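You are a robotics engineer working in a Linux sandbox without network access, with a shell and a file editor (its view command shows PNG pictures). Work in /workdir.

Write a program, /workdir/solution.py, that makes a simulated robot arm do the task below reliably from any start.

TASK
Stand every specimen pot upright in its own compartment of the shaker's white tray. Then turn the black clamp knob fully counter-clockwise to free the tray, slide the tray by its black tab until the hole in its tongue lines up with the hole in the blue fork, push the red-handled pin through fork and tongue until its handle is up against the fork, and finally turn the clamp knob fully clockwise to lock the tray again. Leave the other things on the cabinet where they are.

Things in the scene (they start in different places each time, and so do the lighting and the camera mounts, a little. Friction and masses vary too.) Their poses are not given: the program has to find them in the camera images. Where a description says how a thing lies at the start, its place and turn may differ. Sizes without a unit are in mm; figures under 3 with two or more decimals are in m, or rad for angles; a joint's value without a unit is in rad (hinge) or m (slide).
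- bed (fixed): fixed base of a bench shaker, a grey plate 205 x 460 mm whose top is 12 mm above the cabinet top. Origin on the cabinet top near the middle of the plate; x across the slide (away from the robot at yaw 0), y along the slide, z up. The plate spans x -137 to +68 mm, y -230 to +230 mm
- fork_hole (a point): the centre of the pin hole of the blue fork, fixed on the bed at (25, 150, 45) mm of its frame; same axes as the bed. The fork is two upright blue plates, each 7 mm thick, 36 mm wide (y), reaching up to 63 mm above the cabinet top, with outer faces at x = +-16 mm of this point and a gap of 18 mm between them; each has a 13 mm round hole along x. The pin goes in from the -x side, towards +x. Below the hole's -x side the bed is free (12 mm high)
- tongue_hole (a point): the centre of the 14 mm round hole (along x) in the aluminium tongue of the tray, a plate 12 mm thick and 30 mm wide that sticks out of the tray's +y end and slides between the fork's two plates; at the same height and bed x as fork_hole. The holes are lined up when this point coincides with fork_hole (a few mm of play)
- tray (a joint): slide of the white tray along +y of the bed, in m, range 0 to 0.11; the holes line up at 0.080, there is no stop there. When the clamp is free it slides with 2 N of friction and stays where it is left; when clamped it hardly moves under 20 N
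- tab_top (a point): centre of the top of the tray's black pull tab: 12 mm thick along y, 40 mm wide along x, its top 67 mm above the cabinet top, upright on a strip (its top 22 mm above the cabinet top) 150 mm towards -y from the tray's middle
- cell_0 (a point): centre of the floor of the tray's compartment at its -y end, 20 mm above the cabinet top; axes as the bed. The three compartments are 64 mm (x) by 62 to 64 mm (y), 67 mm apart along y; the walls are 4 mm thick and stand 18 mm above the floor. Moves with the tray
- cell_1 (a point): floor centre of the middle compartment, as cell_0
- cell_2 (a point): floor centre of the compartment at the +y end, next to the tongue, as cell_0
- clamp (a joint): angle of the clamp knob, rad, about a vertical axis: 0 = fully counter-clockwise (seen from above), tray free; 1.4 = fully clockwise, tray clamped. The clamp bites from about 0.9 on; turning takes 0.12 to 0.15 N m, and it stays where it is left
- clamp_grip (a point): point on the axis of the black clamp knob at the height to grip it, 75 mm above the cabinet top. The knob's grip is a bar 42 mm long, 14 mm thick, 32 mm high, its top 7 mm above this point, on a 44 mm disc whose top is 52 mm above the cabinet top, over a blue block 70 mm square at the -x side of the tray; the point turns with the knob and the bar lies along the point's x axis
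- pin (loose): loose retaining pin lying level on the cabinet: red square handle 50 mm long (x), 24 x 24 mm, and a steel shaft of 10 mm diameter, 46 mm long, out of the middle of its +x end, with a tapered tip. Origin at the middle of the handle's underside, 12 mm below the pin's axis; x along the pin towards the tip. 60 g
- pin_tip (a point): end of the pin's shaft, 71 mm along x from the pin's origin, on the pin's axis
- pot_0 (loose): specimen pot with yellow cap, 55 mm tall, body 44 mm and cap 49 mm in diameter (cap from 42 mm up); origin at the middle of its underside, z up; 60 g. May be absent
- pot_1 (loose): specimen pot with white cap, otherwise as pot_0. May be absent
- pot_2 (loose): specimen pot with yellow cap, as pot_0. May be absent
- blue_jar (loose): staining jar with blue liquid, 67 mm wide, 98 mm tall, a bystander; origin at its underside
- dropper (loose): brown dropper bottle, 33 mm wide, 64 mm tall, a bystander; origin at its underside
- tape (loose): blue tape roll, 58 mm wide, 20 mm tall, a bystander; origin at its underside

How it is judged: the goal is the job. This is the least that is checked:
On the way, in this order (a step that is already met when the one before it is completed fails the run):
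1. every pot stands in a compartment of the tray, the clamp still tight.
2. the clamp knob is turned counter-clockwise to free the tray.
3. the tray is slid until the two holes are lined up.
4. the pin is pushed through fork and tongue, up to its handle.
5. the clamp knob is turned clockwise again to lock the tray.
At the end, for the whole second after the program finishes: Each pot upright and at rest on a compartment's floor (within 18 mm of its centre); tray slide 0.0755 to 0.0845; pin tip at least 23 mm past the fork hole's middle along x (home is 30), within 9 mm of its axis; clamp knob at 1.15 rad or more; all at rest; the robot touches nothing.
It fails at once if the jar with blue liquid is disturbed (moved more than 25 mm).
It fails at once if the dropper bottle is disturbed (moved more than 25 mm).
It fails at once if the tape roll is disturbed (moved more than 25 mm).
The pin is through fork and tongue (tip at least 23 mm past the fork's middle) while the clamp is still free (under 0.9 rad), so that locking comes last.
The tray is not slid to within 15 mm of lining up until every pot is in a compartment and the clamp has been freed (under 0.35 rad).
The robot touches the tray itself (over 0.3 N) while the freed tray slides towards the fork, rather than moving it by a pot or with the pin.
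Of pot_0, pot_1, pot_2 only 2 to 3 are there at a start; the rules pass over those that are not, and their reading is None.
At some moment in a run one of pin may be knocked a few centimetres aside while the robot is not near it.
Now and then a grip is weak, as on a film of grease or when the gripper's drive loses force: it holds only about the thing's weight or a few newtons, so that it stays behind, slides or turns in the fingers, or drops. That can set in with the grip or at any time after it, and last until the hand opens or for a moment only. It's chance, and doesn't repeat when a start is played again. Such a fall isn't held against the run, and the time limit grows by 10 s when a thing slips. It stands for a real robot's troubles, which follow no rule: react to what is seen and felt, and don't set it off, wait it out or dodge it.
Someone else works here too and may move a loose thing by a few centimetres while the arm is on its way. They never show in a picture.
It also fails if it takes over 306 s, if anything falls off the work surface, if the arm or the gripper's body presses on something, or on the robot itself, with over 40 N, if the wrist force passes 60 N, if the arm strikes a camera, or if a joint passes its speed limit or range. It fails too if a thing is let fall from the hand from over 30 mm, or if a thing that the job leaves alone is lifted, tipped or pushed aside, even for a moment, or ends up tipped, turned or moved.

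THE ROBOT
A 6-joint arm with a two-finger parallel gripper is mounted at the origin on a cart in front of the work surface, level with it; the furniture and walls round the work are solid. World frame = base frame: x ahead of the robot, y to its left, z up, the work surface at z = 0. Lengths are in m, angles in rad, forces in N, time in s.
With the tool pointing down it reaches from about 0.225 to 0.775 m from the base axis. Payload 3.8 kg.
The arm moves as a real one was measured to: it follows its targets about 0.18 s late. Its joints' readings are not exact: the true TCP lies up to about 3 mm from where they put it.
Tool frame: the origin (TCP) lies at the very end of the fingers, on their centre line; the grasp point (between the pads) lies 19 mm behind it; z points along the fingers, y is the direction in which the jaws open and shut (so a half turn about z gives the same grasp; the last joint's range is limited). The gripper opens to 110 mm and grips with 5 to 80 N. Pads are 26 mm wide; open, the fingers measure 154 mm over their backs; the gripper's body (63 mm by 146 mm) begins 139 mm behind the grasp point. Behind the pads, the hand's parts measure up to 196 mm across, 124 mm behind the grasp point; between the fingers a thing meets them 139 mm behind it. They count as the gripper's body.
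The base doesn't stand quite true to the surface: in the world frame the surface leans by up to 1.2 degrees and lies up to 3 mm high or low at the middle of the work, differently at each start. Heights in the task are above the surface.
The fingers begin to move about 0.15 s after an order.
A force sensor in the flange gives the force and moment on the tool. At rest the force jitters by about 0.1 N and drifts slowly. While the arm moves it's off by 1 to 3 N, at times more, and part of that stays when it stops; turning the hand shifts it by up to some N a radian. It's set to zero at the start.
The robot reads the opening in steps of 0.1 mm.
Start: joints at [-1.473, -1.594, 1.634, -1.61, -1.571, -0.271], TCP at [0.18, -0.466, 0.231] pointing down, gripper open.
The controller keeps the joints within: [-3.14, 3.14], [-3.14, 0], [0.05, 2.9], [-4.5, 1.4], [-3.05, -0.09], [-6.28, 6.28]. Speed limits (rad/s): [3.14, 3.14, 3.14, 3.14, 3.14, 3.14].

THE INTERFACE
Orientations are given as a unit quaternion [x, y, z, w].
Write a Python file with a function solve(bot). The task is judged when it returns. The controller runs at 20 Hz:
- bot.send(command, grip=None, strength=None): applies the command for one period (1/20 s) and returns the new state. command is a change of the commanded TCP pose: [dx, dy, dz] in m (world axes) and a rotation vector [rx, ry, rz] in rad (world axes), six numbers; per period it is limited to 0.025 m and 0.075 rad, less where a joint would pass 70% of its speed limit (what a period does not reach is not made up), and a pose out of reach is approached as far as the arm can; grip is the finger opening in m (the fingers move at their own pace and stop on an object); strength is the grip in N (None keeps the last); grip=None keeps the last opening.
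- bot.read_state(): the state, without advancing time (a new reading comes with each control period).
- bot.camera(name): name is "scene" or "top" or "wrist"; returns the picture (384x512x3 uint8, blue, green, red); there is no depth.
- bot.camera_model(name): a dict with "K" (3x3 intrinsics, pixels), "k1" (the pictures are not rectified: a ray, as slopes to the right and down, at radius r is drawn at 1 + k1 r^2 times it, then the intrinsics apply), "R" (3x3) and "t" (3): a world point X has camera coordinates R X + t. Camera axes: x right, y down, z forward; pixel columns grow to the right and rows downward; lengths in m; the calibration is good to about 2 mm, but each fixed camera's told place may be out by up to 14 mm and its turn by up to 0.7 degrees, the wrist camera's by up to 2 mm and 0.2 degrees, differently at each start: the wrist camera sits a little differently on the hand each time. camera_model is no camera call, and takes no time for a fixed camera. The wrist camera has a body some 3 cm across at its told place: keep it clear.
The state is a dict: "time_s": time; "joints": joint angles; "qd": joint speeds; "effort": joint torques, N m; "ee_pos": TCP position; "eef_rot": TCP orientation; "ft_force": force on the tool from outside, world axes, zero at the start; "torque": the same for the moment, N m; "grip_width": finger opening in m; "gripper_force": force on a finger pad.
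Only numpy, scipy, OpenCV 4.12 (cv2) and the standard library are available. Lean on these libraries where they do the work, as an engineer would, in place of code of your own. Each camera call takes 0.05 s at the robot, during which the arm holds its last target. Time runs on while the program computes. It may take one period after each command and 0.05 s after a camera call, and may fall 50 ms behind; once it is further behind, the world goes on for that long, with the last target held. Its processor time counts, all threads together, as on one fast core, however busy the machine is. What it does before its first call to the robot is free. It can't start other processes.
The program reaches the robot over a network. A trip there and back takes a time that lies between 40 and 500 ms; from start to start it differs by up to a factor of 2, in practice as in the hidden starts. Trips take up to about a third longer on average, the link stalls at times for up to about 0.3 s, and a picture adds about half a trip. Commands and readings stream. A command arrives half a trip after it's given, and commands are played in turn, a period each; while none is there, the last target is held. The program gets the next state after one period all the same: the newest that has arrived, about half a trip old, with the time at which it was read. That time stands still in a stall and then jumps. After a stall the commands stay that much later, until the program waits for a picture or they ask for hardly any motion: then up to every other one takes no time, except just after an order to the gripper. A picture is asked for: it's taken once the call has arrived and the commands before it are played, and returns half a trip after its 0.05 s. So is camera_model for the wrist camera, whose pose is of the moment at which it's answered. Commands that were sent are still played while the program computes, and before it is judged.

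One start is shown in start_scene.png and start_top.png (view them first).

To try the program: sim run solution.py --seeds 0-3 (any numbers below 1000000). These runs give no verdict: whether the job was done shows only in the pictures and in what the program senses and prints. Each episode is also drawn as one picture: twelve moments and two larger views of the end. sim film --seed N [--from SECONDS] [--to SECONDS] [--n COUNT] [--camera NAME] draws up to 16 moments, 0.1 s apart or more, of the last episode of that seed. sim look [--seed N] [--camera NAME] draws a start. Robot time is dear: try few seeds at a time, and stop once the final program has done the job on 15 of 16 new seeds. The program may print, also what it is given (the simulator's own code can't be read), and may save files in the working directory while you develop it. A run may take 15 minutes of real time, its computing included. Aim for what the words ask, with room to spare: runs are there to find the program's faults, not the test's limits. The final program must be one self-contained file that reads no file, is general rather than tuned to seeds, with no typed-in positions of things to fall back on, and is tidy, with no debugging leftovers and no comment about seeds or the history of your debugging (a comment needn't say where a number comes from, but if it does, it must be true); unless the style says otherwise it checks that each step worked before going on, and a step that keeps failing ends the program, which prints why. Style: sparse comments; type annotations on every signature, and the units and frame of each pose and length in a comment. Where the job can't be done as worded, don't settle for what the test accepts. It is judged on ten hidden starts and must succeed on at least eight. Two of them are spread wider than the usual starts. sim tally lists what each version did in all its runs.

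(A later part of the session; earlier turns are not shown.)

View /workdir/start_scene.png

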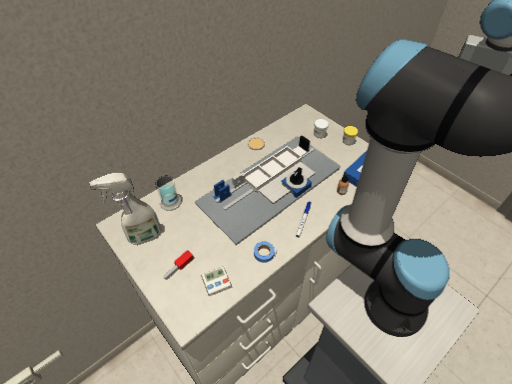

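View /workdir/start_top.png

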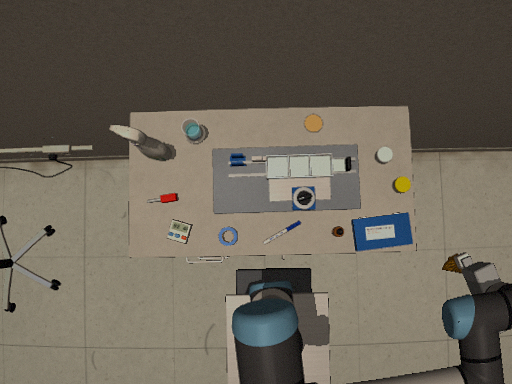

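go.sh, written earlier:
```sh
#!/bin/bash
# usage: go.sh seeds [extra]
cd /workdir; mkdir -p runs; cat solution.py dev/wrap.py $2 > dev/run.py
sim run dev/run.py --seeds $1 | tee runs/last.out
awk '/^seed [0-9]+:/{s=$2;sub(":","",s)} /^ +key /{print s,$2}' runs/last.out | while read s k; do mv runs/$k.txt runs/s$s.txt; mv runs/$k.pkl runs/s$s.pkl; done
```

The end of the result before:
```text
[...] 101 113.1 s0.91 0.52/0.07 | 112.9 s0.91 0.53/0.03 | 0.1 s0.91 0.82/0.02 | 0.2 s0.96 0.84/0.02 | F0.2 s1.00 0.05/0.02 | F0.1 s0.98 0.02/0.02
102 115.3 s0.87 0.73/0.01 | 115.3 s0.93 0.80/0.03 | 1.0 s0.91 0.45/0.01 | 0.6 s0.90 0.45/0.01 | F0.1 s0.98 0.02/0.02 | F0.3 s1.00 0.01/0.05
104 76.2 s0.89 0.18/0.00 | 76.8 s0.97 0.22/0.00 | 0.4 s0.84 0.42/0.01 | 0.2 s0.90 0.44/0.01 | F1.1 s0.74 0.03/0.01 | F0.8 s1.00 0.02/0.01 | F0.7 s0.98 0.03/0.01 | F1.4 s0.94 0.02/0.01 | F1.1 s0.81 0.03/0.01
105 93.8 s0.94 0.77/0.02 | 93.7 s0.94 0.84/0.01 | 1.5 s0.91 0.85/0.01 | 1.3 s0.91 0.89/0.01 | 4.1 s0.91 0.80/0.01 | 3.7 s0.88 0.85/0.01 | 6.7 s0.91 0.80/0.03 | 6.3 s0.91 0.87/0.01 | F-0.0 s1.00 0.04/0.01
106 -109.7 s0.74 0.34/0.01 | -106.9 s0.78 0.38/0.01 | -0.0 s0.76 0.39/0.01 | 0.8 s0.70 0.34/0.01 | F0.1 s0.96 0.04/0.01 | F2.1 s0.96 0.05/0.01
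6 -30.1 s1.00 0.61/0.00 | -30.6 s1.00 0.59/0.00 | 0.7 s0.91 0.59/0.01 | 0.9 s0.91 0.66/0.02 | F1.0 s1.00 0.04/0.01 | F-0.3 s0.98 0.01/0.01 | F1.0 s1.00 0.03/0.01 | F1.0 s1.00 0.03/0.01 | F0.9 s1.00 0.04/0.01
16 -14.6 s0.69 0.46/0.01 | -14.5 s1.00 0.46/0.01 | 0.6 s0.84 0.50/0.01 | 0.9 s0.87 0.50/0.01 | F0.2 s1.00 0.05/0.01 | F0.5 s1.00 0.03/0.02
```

```bash
cd /workdir; python3 - <<'E'
import sys;sys.path.insert(0,'dev')
from ed import *
rep("((0.03, 0.08, 0.19), 0), ((0.03, -0.11, 0.17), 0))","((0.03, -0.11, 0.17), 0), ((0.03, 0.08, 0.19), 0))")
save()
E
cat > dev/sum.sh <<'E'
cd /workdir; python3 dev/pk.py $(for s in $@; do [ -f runs/s$s.pkl ] && echo $s; done)
for s in $@; do echo "== $s: $(grep calibrate runs/s$s.txt | sed 's/.*sup/sup/') shortfall $(grep shortfall runs/s$s.txt | awk '{printf "%s ",$4}') knob $(grep knob_angle runs/s$s.txt | awk '{printf "%s ",$4}')"; grep -E "approach_pin|grasp -> False|p.._pot -> False|place_pot -> False|approach_pot -> None|fallen|stage_pin -> None|move -> False" runs/s$s.txt | grep -v -E "move -> False w=(4[3-6]|2[2-5])"; done
E
dev/go.sh 100,103,105,107,108-111 | grep -v -E "key|printed|drawn"; bash dev/sum.sh 100 103 105 107 108 109 110 111
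```

```text
seed 100: ran (212.39 s, 10.16 s of it while the program computed)
  peaks (forces smoothed over 0.04 s; joint_speed as a share of its limit): {'wrist_N': 16.13, 'joint_speed': 0.44}; upsets: ['pin knocked at 42.6 s']
    Done: pots loaded, tray slid home, pinned and clamped
seed 103: ran (164.94 s, 3.08 s of it while the program computed)
  peaks (forces smoothed over 0.04 s; joint_speed as a share of its limit): {'wrist_N': 12.89, 'joint_speed': 0.37}; upsets: ['pin knocked at 42.3 s', 'pot_0 was moved 18 mm at 43.9 s']
    Done: pots loaded, tray slid home, pinned and clamped
seed 105: ran (182.88 s, 2.89 s of it while the program computed)
  peaks (forces smoothed over 0.04 s; joint_speed as a share of its limit): {'wrist_N': 14.78, 'joint_speed': 0.36}; upsets: ['pin knocked at 44.3 s', 'pot_0 was moved 29 mm at 46.8 s']
    Done: pots loaded, tray slid home, pinned and clamped
seed 107: ran (176.74 s, 2.78 s of it while the program computed)
  peaks (forces smoothed over 0.04 s; joint_speed as a share of its limit): {'wrist_N': 16.1, 'joint_speed': 0.44}; upsets: ['pin knocked at 43.7 s']
    Done: pots loaded, tray slid home, pinned and clamped
seed 108: ran (157.62 s, 3.12 s of it while the program computed)
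  peaks (forces smoothed over 0.04 s; joint_speed as a share of its limit): {'wrist_N': 15.74, 'joint_speed': 0.48}; upsets: ['pot_1 was moved 27 mm at 2.9 s', 'pin knocked at 42.7 s']
    Done: pots loaded, tray slid home, pinned and clamped
seed 109: ran (163.02 s, 3.01 s of it while the program computed)
  peaks (forces smoothed over 0.04 s; joint_speed as a share of its limit): {'wrist_N': 13.98, 'joint_speed': 0.35}
    Done: pots loaded, tray slid home, pinned and clamped
seed 110: ran (198.04 s, 6.22 s of it while the program computed)
  peaks (forces smoothed over 0.04 s; joint_speed as a share of its limit): {'wrist_N': 15.93, 'joint_speed': 0.45}; upsets: ['pin knocked at 41.3 s']
    Done: pots loaded, tray slid home, pinned and clamped
seed 111: ran (181.84 s, 2.92 s of it while the program computed)
  peaks (forces smoothed over 0.04 s; joint_speed as a share of its limit): {'wrist_N': 16.08, 'joint_speed': 0.45}; upsets: ['pin knocked at 39.4 s']
    Done: pots loaded, tray slid home, pinned and clamped
8 run
100 [(57.7, 14), (135.2, 14), (193.5, 17)]
103 [(58.1, 14), (74.5, 14), (100.5, 12), (125.7, 10)]
105 [(55.6, 16), (75.1, 12), (92.4, 13), (117.1, 15), (164.7, 16)]
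107 [(37.4, 10), (57.4, 14), (75.1, 13), (90.9, 15), (113.4, 12), (157.7, 17)]
108 [(33.2, 10), (58.1, 15), (73.9, 14), (95.0, 11), (137.2, 17), (154.5, 10)]
109 [(60.2, 12), (78.1, 13), (143.4, 14)]
110 [(32.3, 12), (87.5, 18), (105.0, 16), (177.3, 16)]
111 [(31.5, 18), (73.4, 15), (90.1, 16), (162.1, 16)]
== 100: sup 0.92) mount [1.8 2.1 0.4] shortfall 0.0006  knob 1.3264 -0.0105 -0.0154 1.3918 
  18.8 approach_pin -> <[-136.1  377.     0. ] y79.3 p-0.0>
  39.8 approach_pin -> <[-84.6 166.2  12. ] y-0.0 p-0.0>
  62.6 approach_pot -> None
  68.2 find_fallen_pot -> Fit(<[ -93.7 -369.8   24.2] y0.0 p2.6> sl 0.0 sup 0.64)
  94.3 approach_pot -> None
  99.8 find_fallen_pot -> Fit(<[ -90.3 -189.8   36.5] y0.0 p2.3> sl 0.0 sup 0.75)
 142.0 approach_pin -> <[-49.7 175.   12. ] y2.7 p-0.0>
 156.6 approach_pin -> <[-84.7 165.   12. ] y0.7 p-0.0>
 183.5 approach_pin -> <[-84.6 165.1  12. ] y0.6 p-0.0>
 199.6 approach_pin -> <[-15.6 149.5  33. ] y1.8 p0.3>
== 103: sup 0.90) mount [2.5 1.2 0.2] shortfall 0.0002  knob 1.2634 -0.0061 -0.0044 1.4023 
  19.6 approach_pin -> <[-20.8 462.3   0. ] y-174.9 p-0.0>
  39.5 approach_pin -> <[-84.2 164.7  12. ] y1.4 p-0.0>
  88.9 approach_pin -> <[-108.3  256.7    0. ] y3.3 p-0.0>
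 107.4 approach_pin -> <[-83.8 164.8  12. ] y0.3 p-0.0>
 135.2 approach_pin -> <[-83.7 164.7  12. ] y0.4 p-0.0>
 150.7 approach_pin -> <[-15.4 149.7  33. ] y1.1 p-0.0>
== 105: sup 0.90) mount [ 3.1  0.7 -0.1] shortfall 0.0004  knob 1.2930 -0.0118 -0.0044 1.4010 
  19.1 approach_pin -> <[-94.  343.7   0. ] y79.5 p-0.0>
  40.0 approach_pin -> <[-83.8 164.6  12. ] y0.6 p-0.0>
 106.7 approach_pin -> <[-121.5  198.8   12. ] y10.5 p-0.0>
 126.3 approach_pin -> <[-83.8 164.6  12. ] y0.4 p-0.0>
 153.6 approach_pin -> <[-83.7 164.6  12. ] y0.6 p-0.0>
 168.8 approach_pin -> <[-15.  148.8  33. ] y0.6 p-1.6>
== 107: sup 0.92) mount [2.5 1.3 0.2] shortfall 0.0004  knob 1.2565 -0.0069 0.0040 1.4002 
  18.7 approach_pin -> <[-30.4 401.8   0. ] y126.3 p-0.0>
  41.0 approach_pin -> <[-84.3 165.1  12. ] y-0.3 p-0.0>
 102.3 approach_pin -> <[-70.3 128.5  12. ] y-12.0 p-0.0>
 120.1 approach_pin -> <[-84.2 164.9  12. ] y0.7 p-0.0>
 147.7 approach_pin -> <[-84.2 164.9  12. ] y0.8 p-0.0>
 163.9 approach_pin -> <[-15.5 149.1  33. ] y0.7 p-0.6>
== 108: sup 0.90) mount [1.5 2.4 0.5] shortfall 0.0003  knob 1.2590 0.0054 0.0019 1.4015 
  19.2 approach_pin -> <[-97.3 342.    0. ] y-58.4 p-0.0>
  39.9 approach_pin -> <[-83.2 163.6  12. ] y-0.2 p-0.0>
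  84.0 approach_pin -> <[-61.8 138.4  12. ] y-2.7 p-0.0>
  98.9 approach_pin -> <[-84.5 164.9  12. ] y0.4 p-0.0>
 127.2 approach_pin -> <[-84.5 164.9  12. ] y0.4 p-0.0>
 143.6 approach_pin -> <[-15.6 150.4  33. ] y0.6 p0.6>
== 109: sup 0.94) mount [ 3.6  0.8 -0.2] shortfall 0.0000  knob 1.2931 0.0011 0.0056 1.4003 
  19.5 approach_pin -> <[-97.  313.2   0. ] y174.6 p-0.0>
  38.6 approach_pin -> <[-84.6 165.9  12. ] y-1.8 p-0.0>
 104.8 approach_pin -> <[-84.6 165.9  12. ] y-1.7 p-0.0>
 133.3 approach_pin -> <[-84.6 165.9  12. ] y-1.7 p-0.0>
 149.8 approach_pin -> <[-15.2 149.5  33. ] y0.3 p-1.3>
== 110: sup 0.89) mount [1.4 2.3 0.5] shortfall -0.0000  knob 1.3602 0.0046 -0.0019 1.4028 
  19.1 approach_pin -> <[-199.   388.9    0. ] y54.8 p-0.0>
  39.2 approach_pin -> <[-84.1 164.8  12. ] y0.0 p-0.0>
  43.2 approach_pot -> None
  49.7 find_fallen_pot -> Fit(<[  17.3 -333.1   25.6] y0.0 p0.7> sl 0.0 sup 0.73)
 119.9 approach_pin -> <[-76.6 122.5  12. ] y-12.6 p-0.0>
 138.1 approach_pin -> <[-84.4 164.8  12. ] y0.1 p-0.0>
 167.1 approach_pin -> <[-84.5 164.8  12. ] y0.1 p-0.0>
 183.7 approach_pin -> <[-15.3 149.5  33. ] y0.4 p-0.9>
== 111: sup 0.94) mount [2.3 2.2 0.3] shortfall 0.0002  knob 1.2648 0.0046 0.0034 1.4051 
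  18.6 approach_pin -> <[-22.8 356.2   0. ] y-113.9 p-0.0>
  36.8 approach_pin -> <[-85.  164.8  12. ] y0.5 p-0.0>
  46.7 grasp -> False w=45.4 at <[  10.9 -300.8   28. ] y-30.0 p-0.0>
 104.7 approach_pin -> <[-36.8 203.5  12. ] y11.8 p-0.0>
 123.3 approach_pin -> <[-84.1 164.8  12. ] y0.4 p-0.0>
 151.6 approach_pin -> <[-84.1 164.9  12. ] y0.5 p-0.0>
 168.6 approach_pin -> <[-15.3 149.3  33. ] y0.5 p0.1>
```

```bash
cd /workdir; python3 dev/show.py 100 59 63; cp m.png a.png; python3 dev/show.py 100 92 95; cp m.png b.png; python3 dev/show.py 110 41 44; python3 -c "
import cv2,numpy as np
cv2.imwrite('m.png',np.vstack([cv2.imread(f) for f in ('a.png','b.png','m.png')]))"; grep -B4 "approach_pot -> None" runs/s100.txt runs/s110.txt
```

View /workdir/m.png

```text
runs/s100.txt-  59.2 find_cap -> [  0.4 -11.8  20. ]
runs/s100.txt-  59.2 place_pot -> True
runs/s100.txt-  59.2 jaw_yaw -> 0.8727
runs/s100.txt-  62.6 find_cap -> None
runs/s100.txt:  62.6 approach_pot -> None
--
runs/s100.txt-  86.5 right_pot -> None
runs/s100.txt-  91.3 find_pots -> [[  4. -12.  12.], [ -88. -190.   12.]]
runs/s100.txt-  91.6 jaw_yaw -> 1.3963
runs/s100.txt-  94.3 find_cap -> None
runs/s100.txt:  94.3 approach_pot -> None
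--
runs/s110.txt-  39.2 approach_pin -> <[-84.1 164.8  12. ] y0.0 p-0.0>
runs/s110.txt-  39.2 find_pots -> [[ -72. -370.    0.], [  18. -332.    0.]]
runs/s110.txt-  39.5 jaw_yaw -> 1.3963
runs/s110.txt-  43.2 find_cap -> None
runs/s110.txt:  43.2 approach_pot -> None
```

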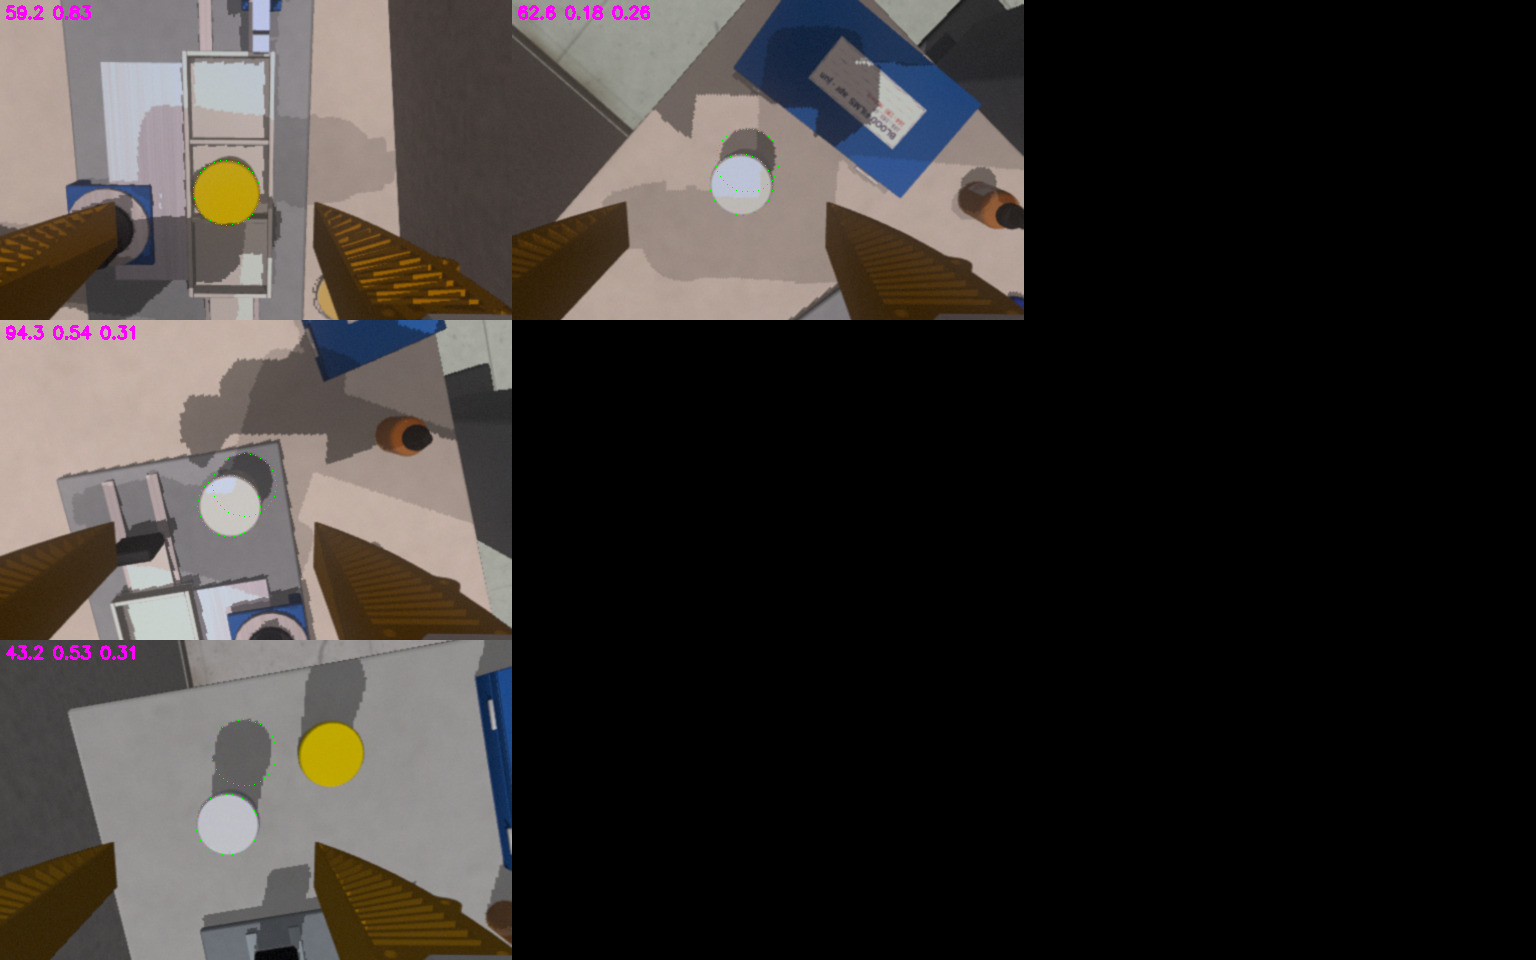

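```bash
cd /workdir; python3 - <<'E'
import sys;sys.path.insert(0,'dev')
from ed import *
rep("rim = rim_edges(CAP_RADIUS, POT_HEIGHT, 72)","rim = rim_edges(CAP_RADIUS - 0.6 * MM, POT_HEIGHT, 72)  # the rim is chamfered")
rep("(0.003, 0.003), (4, 2))\n","(0.003, 0.003), (4, 3))\n")
rep("(np.abs(misses(values)) < 1).sum()","(np.abs(misses(values)) < reaches[-1] / 2).sum()")
save()
E
cat > dev/t9.py <<'E'
import sys,pickle,re,glob;sys.path.insert(0,'.')
from solution import *
import solution
def V(v): return View(**dict(v,image=np.float32(cv2.imdecode(v['image'],1)),clear=cv2.imdecode(v['clear'],0)))
fe=solution.fit_edges;L=[]
def f2(*a): r=fe(*a);L.append(r.support);return r
solution.fit_edges=f2;best=[];second=[];emp=[]
for s in sys.argv[1:]:
    d=pickle.load(open(f'runs/s{s}.pkl','rb'));ts={float(l.split()[0]) for l in open(f'runs/s{s}.txt') if 'find_cap ' in l}
    for t,i,v,F,p in d['views']:
        if round(t,1) not in ts: continue
        v=V(v);cell=abs(p[2,3]-.13)<.002;z=.02 if cell else p[2,3]-(.15 if p[2,3]>.14 else .085)
        L.clear();find_cap(v,np.r_[p[:2,3],z],.013 if cell else .06);L.sort();best.append((round(float(L[-1]),2) if L else 0,s,round(t),bool(cell)));second+=L[:-1]
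        if cell and p[1,3]>-.05: L.clear();find_cap(v,np.r_[p[:2,3],z]-(0,.067,0),.013);emp+=L
print(len(best),sorted(best)[:10]);print('second',np.round(sorted(second)[-8:],2),'empty',np.round(sorted(emp)[-8:],2))
E
python3 dev/t9.py 100 101 102 103 104 105 106 107 108 109 110 111 11 12 18
```

```text
118 [(0.32, '105', 57, False), (0.43, '101', 46, False), (0.43, '104', 46, False), (0.44, '109', 62, False), (0.46, '102', 28, False), (0.46, '102', 44, False), (0.46, '108', 75, False), (0.46, '110', 107, False), (0.47, '11', 77, False), (0.49, '100', 59, False)]
second [0.56 0.57 0.58 0.62 0.64 0.65 0.69 0.74] empty []
```

```bash
cd /workdir; sed -i 's/cell=abs(p\[2,3\]-.13)<.002/cell=abs(p[0,3])<.001 and p[1,3]>-.15/' dev/t9.py; python3 dev/t9.py 100 101 102 103 104 105 106 107 108 109 110 111 11 12 18
```

```text
118 [(0, '101', 29, True), (0.46, '102', 44, True), (0.51, '108', 60, True), (0.54, '107', 77, True), (0.57, '101', 28, True), (0.58, '18', 86, False), (0.61, '109', 62, True), (0.62, '109', 84, False), (0.62, '18', 32, False), (0.62, '18', 101, False)]
second [0.56 0.56 0.56 0.58 0.64 0.65 0.69 0.74] empty [0.17 0.25 0.32 0.36]
```

```bash
cd /workdir; python3 - <<'E'
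import sys;sys.path.insert(0,'dev')
from ed import *
between("    rim = rim_edges(CAP_RADIUS - 0.6","    best = max(fits",'''    # The rim is chamfered; the lighting decides which of its two edges shows.
    rims = [rim_edges(radius, POT_HEIGHT, 72) for radius in (CAP_RADIUS, CAP_RADIUS - MM)]
    fits = [fit_edges([view], lambda eye: rim, pose_of(pot), (0.003, 0.003), (4, 3))
            for pot in peaks(points, score, 0.35, 0.01)[:3] for rim in rims]
''')
rep("best.support > 0.55 else","best.support > 0.5 else")
save()
E
sed -i 's/second+=L\[:-1\]/second+=L[:-2]/' dev/t9.py; python3 dev/t9.py 100 101 102 103 104 105 106 107 108 109 110 111 11 12 18; python3 dev/show.py 102 43 45; cp m.png a.png;python3 dev/show.py 108 59 61; cp m.png b.png; python3 dev/show.py 109 83 85;python3 -c "
import cv2,numpy as np
cv2.imwrite('m.png',np.hstack([cv2.resize(cv2.imread(f)[100:280,140:320],None,fx=3,fy=3) for f in ('a.png','b.png','m.png')]))"
```

View /workdir/m.png

```text
118 [(0, '101', 29, True), (0.71, '102', 44, True), (0.79, '101', 28, True), (0.81, '109', 62, True), (0.82, '108', 60, True), (0.82, '111', 63, False), (0.85, '104', 16, False), (0.85, '11', 17, False), (0.88, '106', 28, True), (0.88, '106', 32, False)]
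second [0.58 0.58 0.58 0.62 0.68 0.71 0.72 0.81] empty [0.12 0.18 0.21 0.25 0.31 0.32 0.36 0.38]
```

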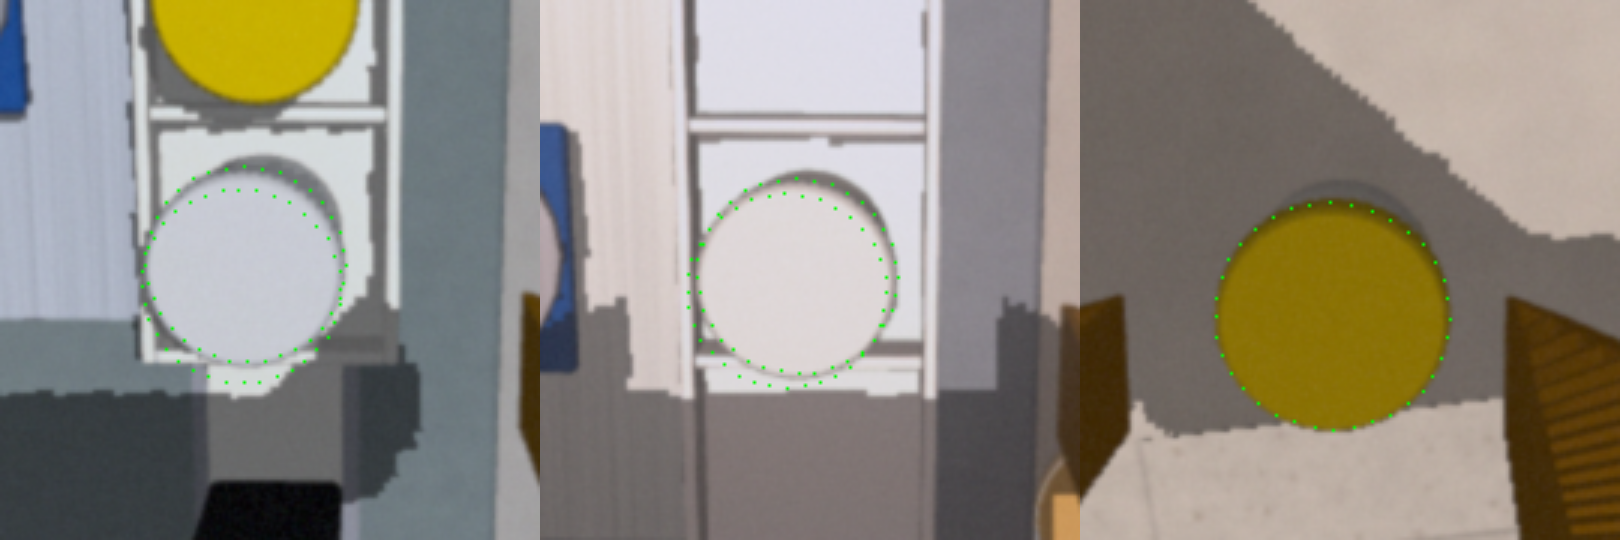

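```bash
cd /workdir; python3 - <<'E'
import sys;sys.path.insert(0,'dev')
from ed import *
rep("others: Sequence[Array] = ()) -> Array | None:","others: Sequence[Array] = (),\n             least: float = 0.55) -> Array | None:")
rep("best.support > 0.5 else","best.support > least else")
rep("pots[:index] + pots[index + 1:])","pots[:index] + pots[index + 1:], least=0.75)")
save()
E
sed -n '1,66p' solution.py; sed -n '/^class Arm/,$p' solution.py | head -330
```

```bash
cd /workdir; sed -n '/^class Arm/,$p' solution.py | tail -n +331; wc -l solution.py; awk 'length>115' solution.py
```

```text
"""Load the shaker's tray with the specimen pots, slide it home, pin it and clamp it.

Lengths are in m, angles in rad, forces in N. A pose is a 4x4 matrix. Unless noted, poses
and points are in the bed frame: origin on the cabinet top, x across the slide, y along it.
"""
from __future__ import annotations

from dataclasses import dataclass, replace
from typing import Any, Callable, Sequence

import cv2
import numpy as np
from scipy.optimize import least_squares
from scipy.spatial.transform import Rotation

Array = np.ndarray
Vector = Sequence[float] | Array
MM = 1e-3
PERIOD = 0.05  # s

# Boxes are (x0, x1, y0, y1, z0, z1). Fixed parts: bed frame.
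PLATE = MM * np.array([-137.5, 68.5, -230, 230, 0, 9.5])
BLOCK = MM * np.array([-135, -65, -85, -15, 12, 36])
FIXED_BOXES = np.vstack([PLATE, BLOCK, MM * np.array([
    [9, 16, 132, 168, 12, 63],  # fork, near plate
    [34, 41, 132, 168, 12, 63],  # fork, far plate
    [-25, -15, -228, 180, 12, 16],  # rail
])])
KNOB_BOX = MM * np.array([-122, -78, -72, -28, 36, 82])
# Sliding parts: bed frame with y from the tray's middle.
TAB = MM * np.array([-20, 20, -156, -144, 22, 67])
TRAY_BOXES = np.vstack([TAB, MM * np.array([
    [-36, 36, -102.5, 102.5, 16, 38],  # compartments
    [-105, -36, -95, 95, 16, 20.5],  # flange
    [19, 31, 115, 145, 30, 60],  # tongue
])])
POTS_BOX = MM * np.array([-32, 32, -99, 99, 38, 75])
TRAY_HOME = 0.020  # y of the tray's middle when the holes line up
CELL_PITCH, CELL_FLOOR = 0.067, 0.020  # y spacing and z
FORK_HOLE = MM * np.array([25, 150, 45])
KNOB = MM * np.array([-100, -50, 0])
MARK = MM * np.array([4, 20, -1, 1, 81.8, 82])  # white line, knob frame
HANDLE = MM * np.array([-25, 25, -12, 12, 0, 24])  # pin frame
CAP_RADIUS, BODY_RADIUS, CAP_BOTTOM, POT_HEIGHT = 0.0245, 0.022, 0.042, 0.055  # pot frame
BED_TOP = 0.012  # z
TAB_Y = -0.150  # from the tray's middle
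FORK_FACE = 0.009  # x of the fork's near face
PIN_TIP = MM * np.array([71, 0, 12])  # pin frame
PIN_HOME = MM * np.array([-16, 150, 33])  # the pin's origin with its handle against the fork
PIN_STAGE = MM * np.array([-85, 165, 12])  # where the pin is laid to be gripped afresh
POT_STAGE = MM * np.array([-90, -190, 12])  # a free corner of the bed, where a fallen pot is stood up
APRON = MM * np.array([-115, 0, 138, 200, 12, 60])  # the free part of the bed in front of the fork
CLAMP_TIGHT = 1.4  # clamp angle
FREE_YAW = np.pi  # yaw of the knob's white line at clamp angle 0
CABINET = (0.33, 0.56)  # half size in x and y of the area searched round the bed

# TCP heights when gripping: above the pot's or pin's underside, or above the cabinet top.
POT_HOLD, PIN_HOLD, KNOB_HOLD, TAB_HOLD = 0.028, 0.005, 0.058, 0.044
POT_OPENING, PIN_OPENING = 0.070, 0.040
TRAVEL_HEIGHT = 0.12  # z of the TCP
CARRY_HEIGHT = 0.095  # z of a carried pot's underside
# x-y outline of the gripper's body and the wrist camera, tool frame
HAND_CORNERS = MM * np.array([[32, 80, 0], [32, -80, 0], [-32, 80, 0], [-32, -80, 0], [-88, -45, 0]])
DOWN = Rotation.from_euler("x", np.pi)
LOWEST_YAW = np.radians(-130)  # of the hand, world frame
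# Grips, N. Loose things are held lightly, so that they slide in the pads before forces get high.
class Arm:
    """Moves the hand and takes pictures, in the working frame `frame` (a world pose)."""

    def __init__(self, bot: Any) -> None:
        self.bot = bot
        self.frame = np.eye(4)
        self.state = bot.read_state()
        self.start = self.target = self.measured()  # first and commanded TCP pose, world frame
        self.last_held = np.zeros(3)  # where the pads last pressed on something
        self.strength = LOOSE_GRIP
        self.gains = np.ones(3, np.float32)
        self.lens = bot.camera_model("wrist")
        self.mount = self.camera_of(self.lens) @ self.target  # tool frame to camera frame

    @staticmethod
    def camera_of(model: dict[str, Any]) -> Array:
        return np.block([[np.array(model["R"]), np.reshape(model["t"], (3, 1))], [np.eye(4)[3]]])

    def measured(self) -> Array:
        """TCP pose as read, world frame."""
        return pose_of(self.state["ee_pos"], Rotation.from_quat(self.state["eef_rot"]).as_rotvec())

    @property
    def pose(self) -> Array:
        return np.linalg.inv(self.frame) @ self.measured()

    @property
    def width(self) -> float:
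        return float(self.state["grip_width"])

    def send(self, target: Array, **gripper: float) -> None:
        turn = Rotation.from_matrix(target[:3, :3] @ self.target[:3, :3].T).as_rotvec()
        self.state = self.bot.send(np.r_[target[:3, 3] - self.target[:3, 3], turn], **gripper)
        self.target = target
        if self.width > 0.005 and self.state["gripper_force"] > 0.5:
            self.last_held = self.pose[:3, 3]

    def path(self, goal: Array, speed: float, spin: float) -> list[Array]:
        """World poses, a period apart. The yaw never crosses LOWEST_YAW, to spare the last joint."""
        ends = []
        for pose in (self.target, goal):
            angles = (Rotation.from_matrix(pose[:3, :3]) * DOWN).as_euler("ZYX")
            ends.append(np.r_[pose[:3, 3], wrap(angles[0], LOWEST_YAW), angles[1:]])
        change = ends[1] - ends[0]
        cruise = max(np.linalg.norm(change[:3]) / speed, np.linalg.norm(change[3:]) / spin)
        ease = np.hanning(3 + int(min(speed / 0.02, 10)))
        rates = np.convolve(np.ones(int(cruise / PERIOD) + 1), ease[1:-1])
        stops = ends[0] + np.outer(np.cumsum(rates) / rates.sum(), change)
        turns = (Rotation.from_euler("ZYX", stops[:, 3:]) * DOWN).as_rotvec()
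        return [pose_of(stop[:3], turn) for stop, turn in zip(stops, turns)]

    def arrived(self) -> bool:
        miss = np.linalg.inv(self.target) @ self.measured()
        return (np.linalg.norm(miss[:3, 3]) < 0.3 * MM and np.abs(miss[:3, :3] - np.eye(3)).max() < 0.001
                and np.abs(self.state["qd"]).max() < 0.012)

    def move(self, goal: Array, speed: float = 0.28, spin: float = 1.1, limit: float = np.inf,
             wait: bool = True) -> bool:
        """Go straight to the TCP pose `goal`. False if a force of `limit` stopped the hand first."""
        rest = np.array(self.state["ft_force"])
        path = self.path(self.frame @ goal, speed, spin)
        for count, target in enumerate(path + path[-1:] * (30 if wait else 0)):
            self.send(target)
            if np.linalg.norm(self.state["ft_force"] - rest) > limit:
                self.move(self.pose, speed=0.1)
                return False
            if count > len(path) and self.arrived():
                break
        return True

    def travel(self, goal: Array, height: float = TRAVEL_HEIGHT) -> None:
        """Go to `goal`, crossing with the TCP at `height` or above."""
        here = np.linalg.inv(self.frame) @ self.target
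        for pose in (here, goal):
            if pose[2, 3] < height - MM:
                self.move(shifted(pose, dz=height - pose[2, 3]), wait=False)
        self.move(goal)

    def open(self, width: float, wait: bool = True) -> None:
        for _ in range(60 if wait else 1):
            self.send(self.target, grip=width)
            if abs(self.width - width) < 2 * MM:
                return

    def grasp(self, width: float) -> bool:
        """Close the fingers; True if they grip a thing of the given width firmly."""
        widths = [self.width]
        for _ in range(60):
            self.send(self.target, grip=0.0, strength=self.strength)
            widths.append(self.width)
            if widths[0] - widths[-1] > MM and len(widths) > 8 and np.ptp(widths[-7:]) < 0.25 * MM:
                break
        return self.holds(width) and self.firm()

    def take(self, width: float, opening: float, strength: float = LOOSE_GRIP) -> bool:
        """Grasp, and grasp again from `opening` while the grip feels weak."""
        self.strength = strength
        for _ in range(3):
            if self.grasp(width):
                return True
            if not self.holds(width):
                break
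            self.open(opening)
        return False

    def holds(self, width: float) -> bool:
        """Whether a thing of this width is between the pads, which give by a few mm."""
        return -8 * MM < self.width - width < 4 * MM

    def firm(self) -> bool:
        return self.state["gripper_force"] > 0.7 * self.strength

    def lift(self, height: float, width: float) -> bool:
        """Raise the gripped thing until the TCP is at `height`; put it back if the grip gives."""
        start = self.pose
        self.move(backed(start, height - start[2, 3]), speed=0.15)
        if self.holds(width) and not self.firm():
            self.set_down(start)
            return False
        return self.holds(width)

    def set_down(self, seat: Array) -> None:
        """Lower the held thing until it touches, which is expected at the TCP pose `seat`."""
        for above, speed in ((0.028, 0.1), (0.003, 0.035), (-0.001, 0.008)):
            if not self.move(shifted(seat, dz=above), speed=speed, limit=5):
                return

    def look(self) -> View:
        """A wrist picture; the arm must be at rest."""
        image = self.bot.camera("wrist") * self.gains
        self.send(self.target)
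        view = make_view(image, self.lens, self.mount @ np.linalg.inv(self.pose))
        mask_fingers(view, self.pose, self.width)
        return view


# ---------------------------------------------------------------- the job

class Job:
    def __init__(self, bot: Any) -> None:
        self.bot = bot
        self.arm = Arm(bot)
        self.top_lens = bot.camera_model("top")
        self.top_camera = Arm.camera_of(self.top_lens)  # working frame to camera frame
        self.tray = 0.0  # y of the tray's middle
        self.wall = np.inf  # world x
        self.bottle: Array | None = None
        self.loaded = False

    def run(self) -> None:
        overview = self.survey()
        # The pin is brought onto the bed at once: it lies where a knock can send it out of reach.
        self.fetch_pin(self.search_pin(overview))
        self.load_pots(overview)
        self.fetch_pin(pose_of(PIN_STAGE))
        self.turn_knob(0.0)
        self.slide_tray()
        self.insert_pin()
        self.turn_knob(CLAMP_TIGHT)

    def overview(self) -> View:
        return make_view(self.bot.camera("top") * self.arm.gains, self.top_lens, self.top_camera)

    def side_view(self) -> View:
        """A picture of the scene camera, in the world frame."""
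        lens = self.bot.camera_model("scene")
        return make_view(self.bot.camera("scene"), lens, Arm.camera_of(lens))

    def survey(self) -> View:
        """Make the bed frame the working frame, and calibrate both cameras on the shaker.

        Returns the top picture of the start.
        """
        arm = self.arm
        top, side = self.overview(), self.side_view()
        bed, score = match_bed(top, (0.5, 0, 0), (0.3, 0.45), np.radians(np.arange(-36, 37, 2)))
        if score < 1.2:
            raise Failure("the shaker is not in the top picture")
        tray = match_tray(top.within(bed))
        fit = fit_edges([top], shaker_outline(tray, False), bed, (0.01, 0.01, 0, 0, 0, 0.03, 0.01), (3, 2, 1.5))
        self.tray, arm.frame, top = tray + fit.slide, fit.pose, top.within(fit.pose)
        self.top_camera, arm.gains = top.camera, white_balance(top, self.tray)

        views = []
        for position, yaw in (((-0.1, -0.09, 0.19), np.pi), ((-0.08, 0.08, 0.17), np.pi),
                              ((0.03, -0.11, 0.17), 0), ((0.03, 0.08, 0.19), 0)):
            arm.move(hand_pose(position, yaw))
            views.append(arm.look())
        fit = calibrate(views[:2], views[2:], self.tray)
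        if fit.support < 0.75:
            raise Failure("the wrist pictures don't match the shaker")
        self.tray += fit.slide
        arm.frame, arm.mount = arm.frame @ fit.pose, fit.mount @ arm.mount
        self.wall = find_wall(top.within(np.linalg.inv(arm.frame)), arm.frame)
        side = side.within(arm.frame)
        self.bottle = find_bottle(replace(side, image=side.image * white_balance(side, self.tray)))
        return replace(top, image=top.image * arm.gains)

    def sight(self, view: View, point: Array) -> tuple[Array, float]:
        """Where a point of the bed lies by this picture, and y of the tray's middle on the bed."""
        fit = fit_edges([view], shaker_outline(self.tray, self.loaded, point), np.eye(4),
                        (0.002, 0.002, 0, 0, 0, 0, 0.003), (5, 3, 2))
        return apply(fit.pose, point), self.tray + fit.slide

    # Pots

    def cell(self, index: int) -> Array:
        return np.array([0, self.tray + (index - 1) * CELL_PITCH, CELL_FLOOR])

    def loose_pots(self, overview: View) -> list[Array]:
        pots = [pot for pot in find_pots(overview) if not inside(POTS_BOX, pot - (0, self.tray, 0), 0.01)]
        return sorted(pots, key=np.linalg.norm)

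    def load_pots(self, first: View) -> None:
        """`first` is the top picture of the start."""
        overview, pots = first, self.loose_pots(first)
        if len(pots) not in (2, 3):
            raise Failure(f"{len(pots)} pots seen instead of two or three")
        # The far compartment comes first, so that no pot is carried over another.
        empty, seated = list(reversed(range(len(pots)))), []
        for _ in range(len(pots) + TRIES):
            if len(pots) < len(empty):
                self.recover_pot(find_newcomers(first, overview, seated + pots, self.arm.last_held),
                                 seated + pots)
            elif (grip := self.approach_pot(pots, find_clutter(overview))) is None:
                self.recover_pot(pots[:1], seated + pots[1:])
            elif self.pick_pot(grip) and self.place_pot(empty[0]):
                seated.append(self.cell(empty.pop(0)))
                pots.pop(0)
                if not empty:
                    self.loaded = True
                    return
                continue
            # With the arm back at its start, a top picture differs from the first only in what has moved.
            self.arm.travel(np.linalg.inv(self.arm.frame) @ self.arm.start, 0.15)
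            overview = self.overview()
            pots = self.loose_pots(overview)
        raise Failure("not every pot could be stood in a compartment")

    def crosswise(self) -> float:
        """The nearer hand yaw at which the jaws work across the tray."""
        return np.copysign(np.pi / 2, wrap(yaw_of(self.arm.pose), LOWEST_YAW))

    def jaw_yaw(self, pot: Array, others: list[Array], clutter: Array) -> float:
        """The hand's yaw that leaves most room round the fingers and keeps it off the wall."""
        tab = top_edges(TAB, 4 * MM)[:, :3] + (0, self.tray, 0)
        obstacles = np.vstack([clutter, tab, KNOB + circle(0.035, 24)]
                              + [other + circle(CAP_RADIUS, 24) for other in others])

        def room(yaw: float) -> float:
            local = np.abs(apply(np.linalg.inv(flat_pose(pot, yaw)), obstacles))
            beside = np.abs(local[:, :2] - (0, POT_OPENING / 2 + 0.004)) - (0.013, 0.012)
            fingers = np.linalg.norm(np.maximum(beside, 0), axis=1).min()
            body = apply(self.arm.frame @ hand_pose(pot, yaw), HAND_CORNERS)[:, 0].max()
            return min(fingers, self.wall - body, 0.025) + 0.002 * abs(yaw)

        return max(np.radians(np.arange(-90, 91, 5)), key=room)

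    def approach_pot(self, pots: list[Array], clutter: Array) -> Array | None:
        """Hover over the first pot until two pictures agree on its place; the TCP pose to grip it.

        The places in `pots` are updated with what is seen on the way.
        """
        arm = self.arm
        arm.open(0.11, wait=False)
        pot, yaw, low = pots[0], self.jaw_yaw(pots[0], pots[1:], clutter), False
        for _ in range(6):
            if low:
                arm.open(POT_OPENING, wait=False)
                arm.move(hand_pose(pot + (0, 0, 0.085), yaw))
            else:
                arm.travel(hand_pose(pot + (0, 0, 0.15), yaw))
            view = arm.look()
            seen = find_cap(view, pot, 0.06, pots[1:])
            if seen is None:
                if not low:
                    return None
                low = False
                continue
            moved = np.linalg.norm(seen - pot) > 0.007
            pot = pots[0] = seen
            if low and not moved:
                return hand_pose(pot + (0, 0, POT_HOLD), yaw)
            for index in range(1, len(pots)):
                other = find_cap(view, pots[index], 0.05, pots[:index] + pots[index + 1:], least=0.75)
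                if other is not None and np.linalg.norm(other - pots[index]) > 0.007:
                    pots[index], moved = other, True
            if moved:
                yaw = self.jaw_yaw(pot, pots[1:], clutter)
            low = True
        return None

    def pick_pot(self, grip: Array) -> bool:
        arm = self.arm
        if (arm.move(grip, speed=0.04, limit=6) and arm.take(2 * CAP_RADIUS, POT_OPENING)
                and arm.lift(CARRY_HEIGHT + POT_HOLD, 2 * CAP_RADIUS)):
            return True
        arm.open(POT_OPENING)
        return False

    def place_pot(self, index: int) -> bool:
        """Put the held pot into a compartment; True if it is then seen standing there."""
        arm = self.arm
        seat = hand_pose(self.cell(index) + (0, 0, POT_HOLD), self.crosswise())
        arm.move(shifted(seat, dz=CARRY_HEIGHT - CELL_FLOOR), speed=0.22)
        if not arm.holds(2 * CAP_RADIUS):
            return False
        arm.set_down(seat)
        arm.open(0.062)
        # A white cap is faint on the tray; from a second place the hand's shadow falls differently.
        for dy in (0, -0.05):
            arm.move(shifted(seat, dy=dy, dz=0.13 - POT_HOLD))
            arm.open(0.11)
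            if find_cap(arm.look(), self.cell(index), 0.013) is not None:
                return True
        return False

    def recover_pot(self, places: list[Array], standing: list[Array]) -> None:
        """Look for a dropped pot at the likeliest places and stand it on the bed."""
        arm = self.arm
        arm.open(0.11, wait=False)
        for place in places[:3]:
            views = []
            for offset in ((0.05, -0.07), (-0.01, 0.03), (0.05, 0.11)):
                tcp = np.r_[place[:2] + offset, 0.16]
                tcp[0] -= max(0, apply(arm.frame, tcp)[0] + 0.08 - self.wall)
                arm.travel(hand_pose(np.minimum(tcp, (np.inf, PLATE[3], np.inf)), 0), 0.16)
                views.append(arm.look())
            fit = find_fallen_pot(views, place, standing)
            if fit.support > 0.55:
```

```text
                self.right_pot(fit.pose)
                return

    def right_pot(self, pot: Array) -> None:
        """Grip the pot whose middle is at the pose `pot`, and lean the hand over to stand it up."""
        arm = self.arm
        axis = pot[:3, 2]
        tilt = np.arccos(axis[2])
        heading = np.arctan2(axis[1], axis[0]) if tilt > 0.2 else np.pi / 2
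        point = apply(pot, (0, 0, 0.01)) - (0, 0, 0.01)
        point[2] = max(point[2], BED_TOP + 3 * MM)
        # With the camera on the cap's side it ends up on top, and the hand can lean further.
        for yaw, most in ((heading + np.pi, np.radians(70)), (heading, np.radians(58))):
            grip = hand_pose(point, yaw)
            if (apply(arm.frame @ grip, HAND_CORNERS)[:, 0].max() < self.wall
                    and apply(grip, HAND_CORNERS)[:, 1].max() < PLATE[3] + 0.03):
                break
        else:
            raise Failure("a pot has dropped where there is no room for the hand")
        arm.open(0.064, wait=False)
        arm.travel(shifted(grip, dz=0.05))
        if not arm.move(grip, speed=0.03, limit=6):
            arm.move(shifted(arm.pose, dz=2 * MM))
        if arm.take(2 * CAP_RADIUS, 0.064):
            # The hand in a frame at the pot's middle whose y points to where the cap leans.
            hand = np.linalg.inv(flat_pose(pot[:3, 3], heading - np.pi / 2)) @ arm.pose
            lean = min(tilt, most)
            height = POT_HEIGHT / 2 * np.cos(tilt - lean) + BODY_RADIUS * np.sin(tilt - lean)
            seat = pose_of(POT_STAGE + (0, 0, height), (lean, 0, 0)) @ hand
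            if arm.lift(0.13, 2 * CAP_RADIUS):
                arm.move(pose_of((*POT_STAGE[:2], 0.13)) @ hand, speed=0.2, wait=False)
                arm.move(shifted(seat, dz=0.13 - seat[2, 3]))
                arm.set_down(seat)
        arm.open(POT_OPENING)
        arm.move(shifted(arm.pose, dz=0.14 - arm.pose[2, 3]), speed=0.15)

    # Clamp and tray

    def turn_knob(self, goal: float) -> None:
        """Turn the clamp to its stop at the angle `goal`, and see that it is there."""
        arm = self.arm
        past_stop = goal + np.copysign(0.05, goal - CLAMP_TIGHT / 2)
        angle = CLAMP_TIGHT - goal
        arm.open(0.05, wait=False)
        for _ in range(TRIES):
            arm.travel(hand_pose(KNOB + (0, 0, 0.135), FREE_YAW - angle))
            view = arm.look()
            centre, _ = self.sight(view, KNOB)
            angle = knob_angle(view, centre)
            if np.isnan(angle):
                raise Failure("the clamp knob's white line is not in the picture")
            if abs(angle - goal) < 0.1:
                return
            grip = centre + (0, 0, KNOB_HOLD)
            arm.move(hand_pose(grip + (0, 0, 0.035), FREE_YAW - angle))
            if arm.move(hand_pose(grip, FREE_YAW - angle), speed=0.06, limit=8):
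                if arm.take(0.014, 0.03, KNOB_GRIP):
                    arm.move(hand_pose(grip, FREE_YAW - past_stop), spin=0.6, limit=30)
                    angle = goal
            arm.open(0.05)
        raise Failure(f"the clamp knob does not turn to {goal} rad")

    def tray_shortfall(self) -> float:
        """Look at fork and tongue; how far the tray still has to slide along y."""
        self.arm.travel(hand_pose((-0.045, FORK_HOLE[1] - 0.025, TRAVEL_HEIGHT), np.pi))
        _, self.tray = self.sight(self.arm.look(), FORK_HOLE)
        return TRAY_HOME - self.tray

    def slide_tray(self) -> None:
        arm = self.arm
        bias = 0.6 * MM  # the pads give under the tray's friction
        for _ in range(TRIES):
            arm.open(0.036, wait=False)
            arm.travel(hand_pose((0, self.tray + TAB_Y, TRAVEL_HEIGHT), np.pi))
            view = arm.look()
            self.tray = match_tray(view)
            tab, tray = self.sight(view, np.array([0, self.tray + TAB_Y, TAB_HOLD]))
            grip, self.tray = hand_pose(tab + (0, tray - self.tray, 0), np.pi), tray
            arm.move(shifted(grip, dz=0.035))
            if arm.move(grip, speed=0.06, limit=8) and arm.take(0.012, 0.036):
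                arm.move(shifted(grip, dy=TRAY_HOME + bias - tray), speed=0.04, limit=15)
                self.tray += arm.pose[1, 3] - grip[1, 3]
            arm.open(0.036)
            shortfall = self.tray_shortfall()
            if abs(shortfall) < MM:
                return
            if abs(shortfall) < 3 * MM:
                bias += shortfall
        raise Failure("the holes of tongue and fork do not line up")

    # Pin

    def search_pin(self, overview: View | None = None) -> Array:
        """Rough pose of the pin in a top picture; without one, the arm moves aside to take it."""
        if overview is None:
            self.arm.travel(hand_pose((-0.05, -0.2, 0.15), np.pi / 2))
            overview = self.overview()
        pin, score = match_pin(overview, (0, 0, 0), CABINET)
        if score < 0.3:
            raise Failure("the pin is not on the cabinet")
        return pin

    def pin_grip(self, pin: Array) -> Array:
        """TCP pose on the handle.

        In front of the fork the camera goes over the tip; elsewhere it stays on the robot's side.
        Near the spray bottle the camera goes on the far side from it, and the hand leans away.
        """
        point = apply(pin, (-2 * MM, 0, PIN_HOLD))
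        if faces_fork(pin):
            return hand_pose(point, yaw_of(pin) + np.pi)
        yaw, lean = wrap(2 * yaw_of(pin)) / 2, np.zeros(3)
        if self.bottle is not None:
            away = (point - self.bottle) * (1, 1, 0)
            distance = np.linalg.norm(away)
            lean = np.cross((0, 0, 1), away / distance) * np.interp(distance, (0.09, 0.15), (0.38, 0))
            if distance < 0.18 and np.cos(yaw - np.arctan2(away[1], away[0])) > 0.3:
                yaw += np.pi
        grip = pose_of(point, lean) @ hand_pose((0, 0, 0), yaw)
        # Leaning lowers one corner of the fingertips.
        return shifted(grip, dz=0.8 * np.abs(grip[2, :2]) @ (0.013, PIN_OPENING / 2))

    def approach_pin(self, pin: Array) -> Array | None:
        """Hover over the pin expected at `pin` until two pictures agree on its pose."""
        arm = self.arm
        low = False
        for _ in range(6):
            grip = self.pin_grip(pin)
            if not low or abs(wrap(yaw_of(grip) - yaw_of(arm.pose))) > 0.2:
                self.cross_to(backed(grip, 0.125))
            arm.open(PIN_OPENING if low else 0.06)
            if low:
                arm.move(backed(grip, 0.05))
            fit = find_pin(arm.look(), pin[:3, 3])
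            if fit is None or fit.support < 0.45:
                if not low:
                    return None
                low = False
                continue
            if low and np.linalg.norm(apply(pin, PIN_TIP) - apply(fit.pose, PIN_TIP)) < 0.008:
                return fit.pose
            pin, low = fit.pose, not low
        return None

    def cross_to(self, goal: Array, speed: float = 0.28) -> None:
        """Travel to `goal`, leaving and entering the spray bottle's surroundings on the robot's side."""
        arm = self.arm
        here = backed(arm.pose, max(0, TRAVEL_HEIGHT - arm.pose[2, 3]))
        arm.move(here, wait=False)
        if self.bottle is not None:
            for pose in (here, goal):
                gap = (pose[:3, 3] - self.bottle)[:2]
                if np.linalg.norm(gap) < 0.19 and not inside(PLATE, pose[:3, 3]):
                    arm.move(shifted(pose, dx=min(0, -0.17 - gap[0])), speed=speed, wait=False)
        arm.move(goal, speed=speed)

    def locate_pin(self, expected: Array | None) -> Array:
        """Hover close over the pin, wherever it is; its pose."""
        for _ in range(3):
            pin = self.approach_pin(self.search_pin() if expected is None else expected)
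            if pin is not None:
                return pin
            expected = None
            self.cross_to(hand_pose((*PIN_STAGE[:2], TRAVEL_HEIGHT), yaw_of(self.arm.pose)))
        raise Failure("the wrist camera does not find the pin")

    def take_pin(self, pin: Array) -> bool:
        arm = self.arm
        if not arm.move(self.pin_grip(pin), speed=0.035, limit=6):
            arm.move(backed(arm.pose, 3 * MM))
        return arm.take(0.024, PIN_OPENING)

    def fetch_pin(self, expected: Array | None) -> None:
        """See that the pin lies on the bed in front of the fork, out of the tray's way."""
        for _ in range(TRIES):
            expected = pin = self.locate_pin(expected)
            if staged(pin):
                return
            if self.take_pin(pin):
                expected = self.stage_pin(pin)
            self.arm.open(PIN_OPENING)
        raise Failure("the pin could not be laid in front of the fork")

    def insert_pin(self) -> None:
        expected = pose_of(PIN_STAGE)
        lifts = iter(MM * np.array([0, 0, 1.5, -1.5]))
        for _ in range(TRIES + 2):
            expected = pin = self.locate_pin(expected)
            if in_fork(pin) and pin[0, 3] > PIN_HOME[0] - 2.5 * MM:
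                return
            if self.take_pin(pin):
                if in_fork(pin):
                    expected = self.push_pin(PIN_HOME[0] - pin[0, 3])
                elif staged(pin):
                    expected = self.thread_pin(pin, next(lifts, 0.0))
                else:
                    expected = self.stage_pin(pin)
            self.arm.open(PIN_OPENING)
        raise Failure("the pin does not go through fork and tongue")

    def stage_pin(self, pin: Array) -> Array | None:
        """Lay the pin, gripped at `pin`, on the bed in front of the fork. Returns where it should be."""
        arm = self.arm
        along = np.cos(yaw_of(pin) - yaw_of(arm.pose)) > 0
        rest = hand_pose(PIN_STAGE + (-2 * MM, 0, arm.pose[2, 3] - pin[2, 3]), 0 if along else np.pi)
        if not arm.lift(TRAVEL_HEIGHT, 0.024):
            return pin
        # The hand turns only once it is over the bed.
        self.cross_to(hand_pose((*PIN_STAGE[:2], TRAVEL_HEIGHT), yaw_of(arm.pose)), speed=0.22)
        arm.move(shifted(rest, dz=TRAVEL_HEIGHT - rest[2, 3]))
        if not arm.holds(0.024):
            return None
        arm.set_down(rest)
        return pose_of(PIN_STAGE)

    def thread_pin(self, pin: Array, lift: float) -> Array:
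        """Lift the pin, gripped at `pin` on the bed, and push it in. Returns where it should be."""
        arm = self.arm
        start = arm.pose
        ready = pose_of(PIN_HOME + (-0.058, 0, lift))
        grip = hand_pose(ready[:3, 3] + (-2 * MM, 0, start[2, 3] - BED_TOP), np.pi)
        arm.move(shifted(start, dz=grip[2, 3] - start[2, 3]), speed=0.06, wait=False)
        arm.move(grip, speed=0.1)
        view = arm.look()
        held = fit_pin(view, ready, (0.003, 0.002, 0, 0, 0.03, 0.02), (5, 3, 2), shaft=True)
        if arm.holds(0.024) and arm.firm() and held.support > 0.4:
            hole, _ = self.sight(view, FORK_HOLE)
            miss = hole - apply(held.pose, PIN_TIP)
            arm.move(shifted(grip, dy=miss[1]), speed=0.03)
            depth = miss[0] + PIN_HOME[0] + PIN_TIP[0] - FORK_HOLE[0]
            if arm.move(shifted(arm.pose, dx=depth - 0.012), speed=0.015, limit=10):
                return self.push_pin(0.012)
        if arm.holds(0.024):
            arm.move(grip, speed=0.04)
            arm.move(shifted(start, dz=0.028), speed=0.1)
            arm.set_down(start)
        return pin

    def push_pin(self, depth: float) -> Array:
        """Push the gripped pin on by `depth`, until its handle meets the fork."""
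        self.arm.move(shifted(self.arm.pose, dx=depth + 3 * MM), speed=0.008, limit=6)
        return pose_of(PIN_HOME)


def solve(bot: Any) -> None:
    try:
        Job(bot).run()
    except Failure as failure:
        print(f"Stopped: {failure}")
    else:
        print("Done: pots loaded, tray slid home, pinned and clamped")
1252 solution.py
        fits = [fit_edges(views, outline, start, (0.01, 0.01, 0.004, 0.02, 0.02, 0.02), (8, 4)) for start in starts]
```

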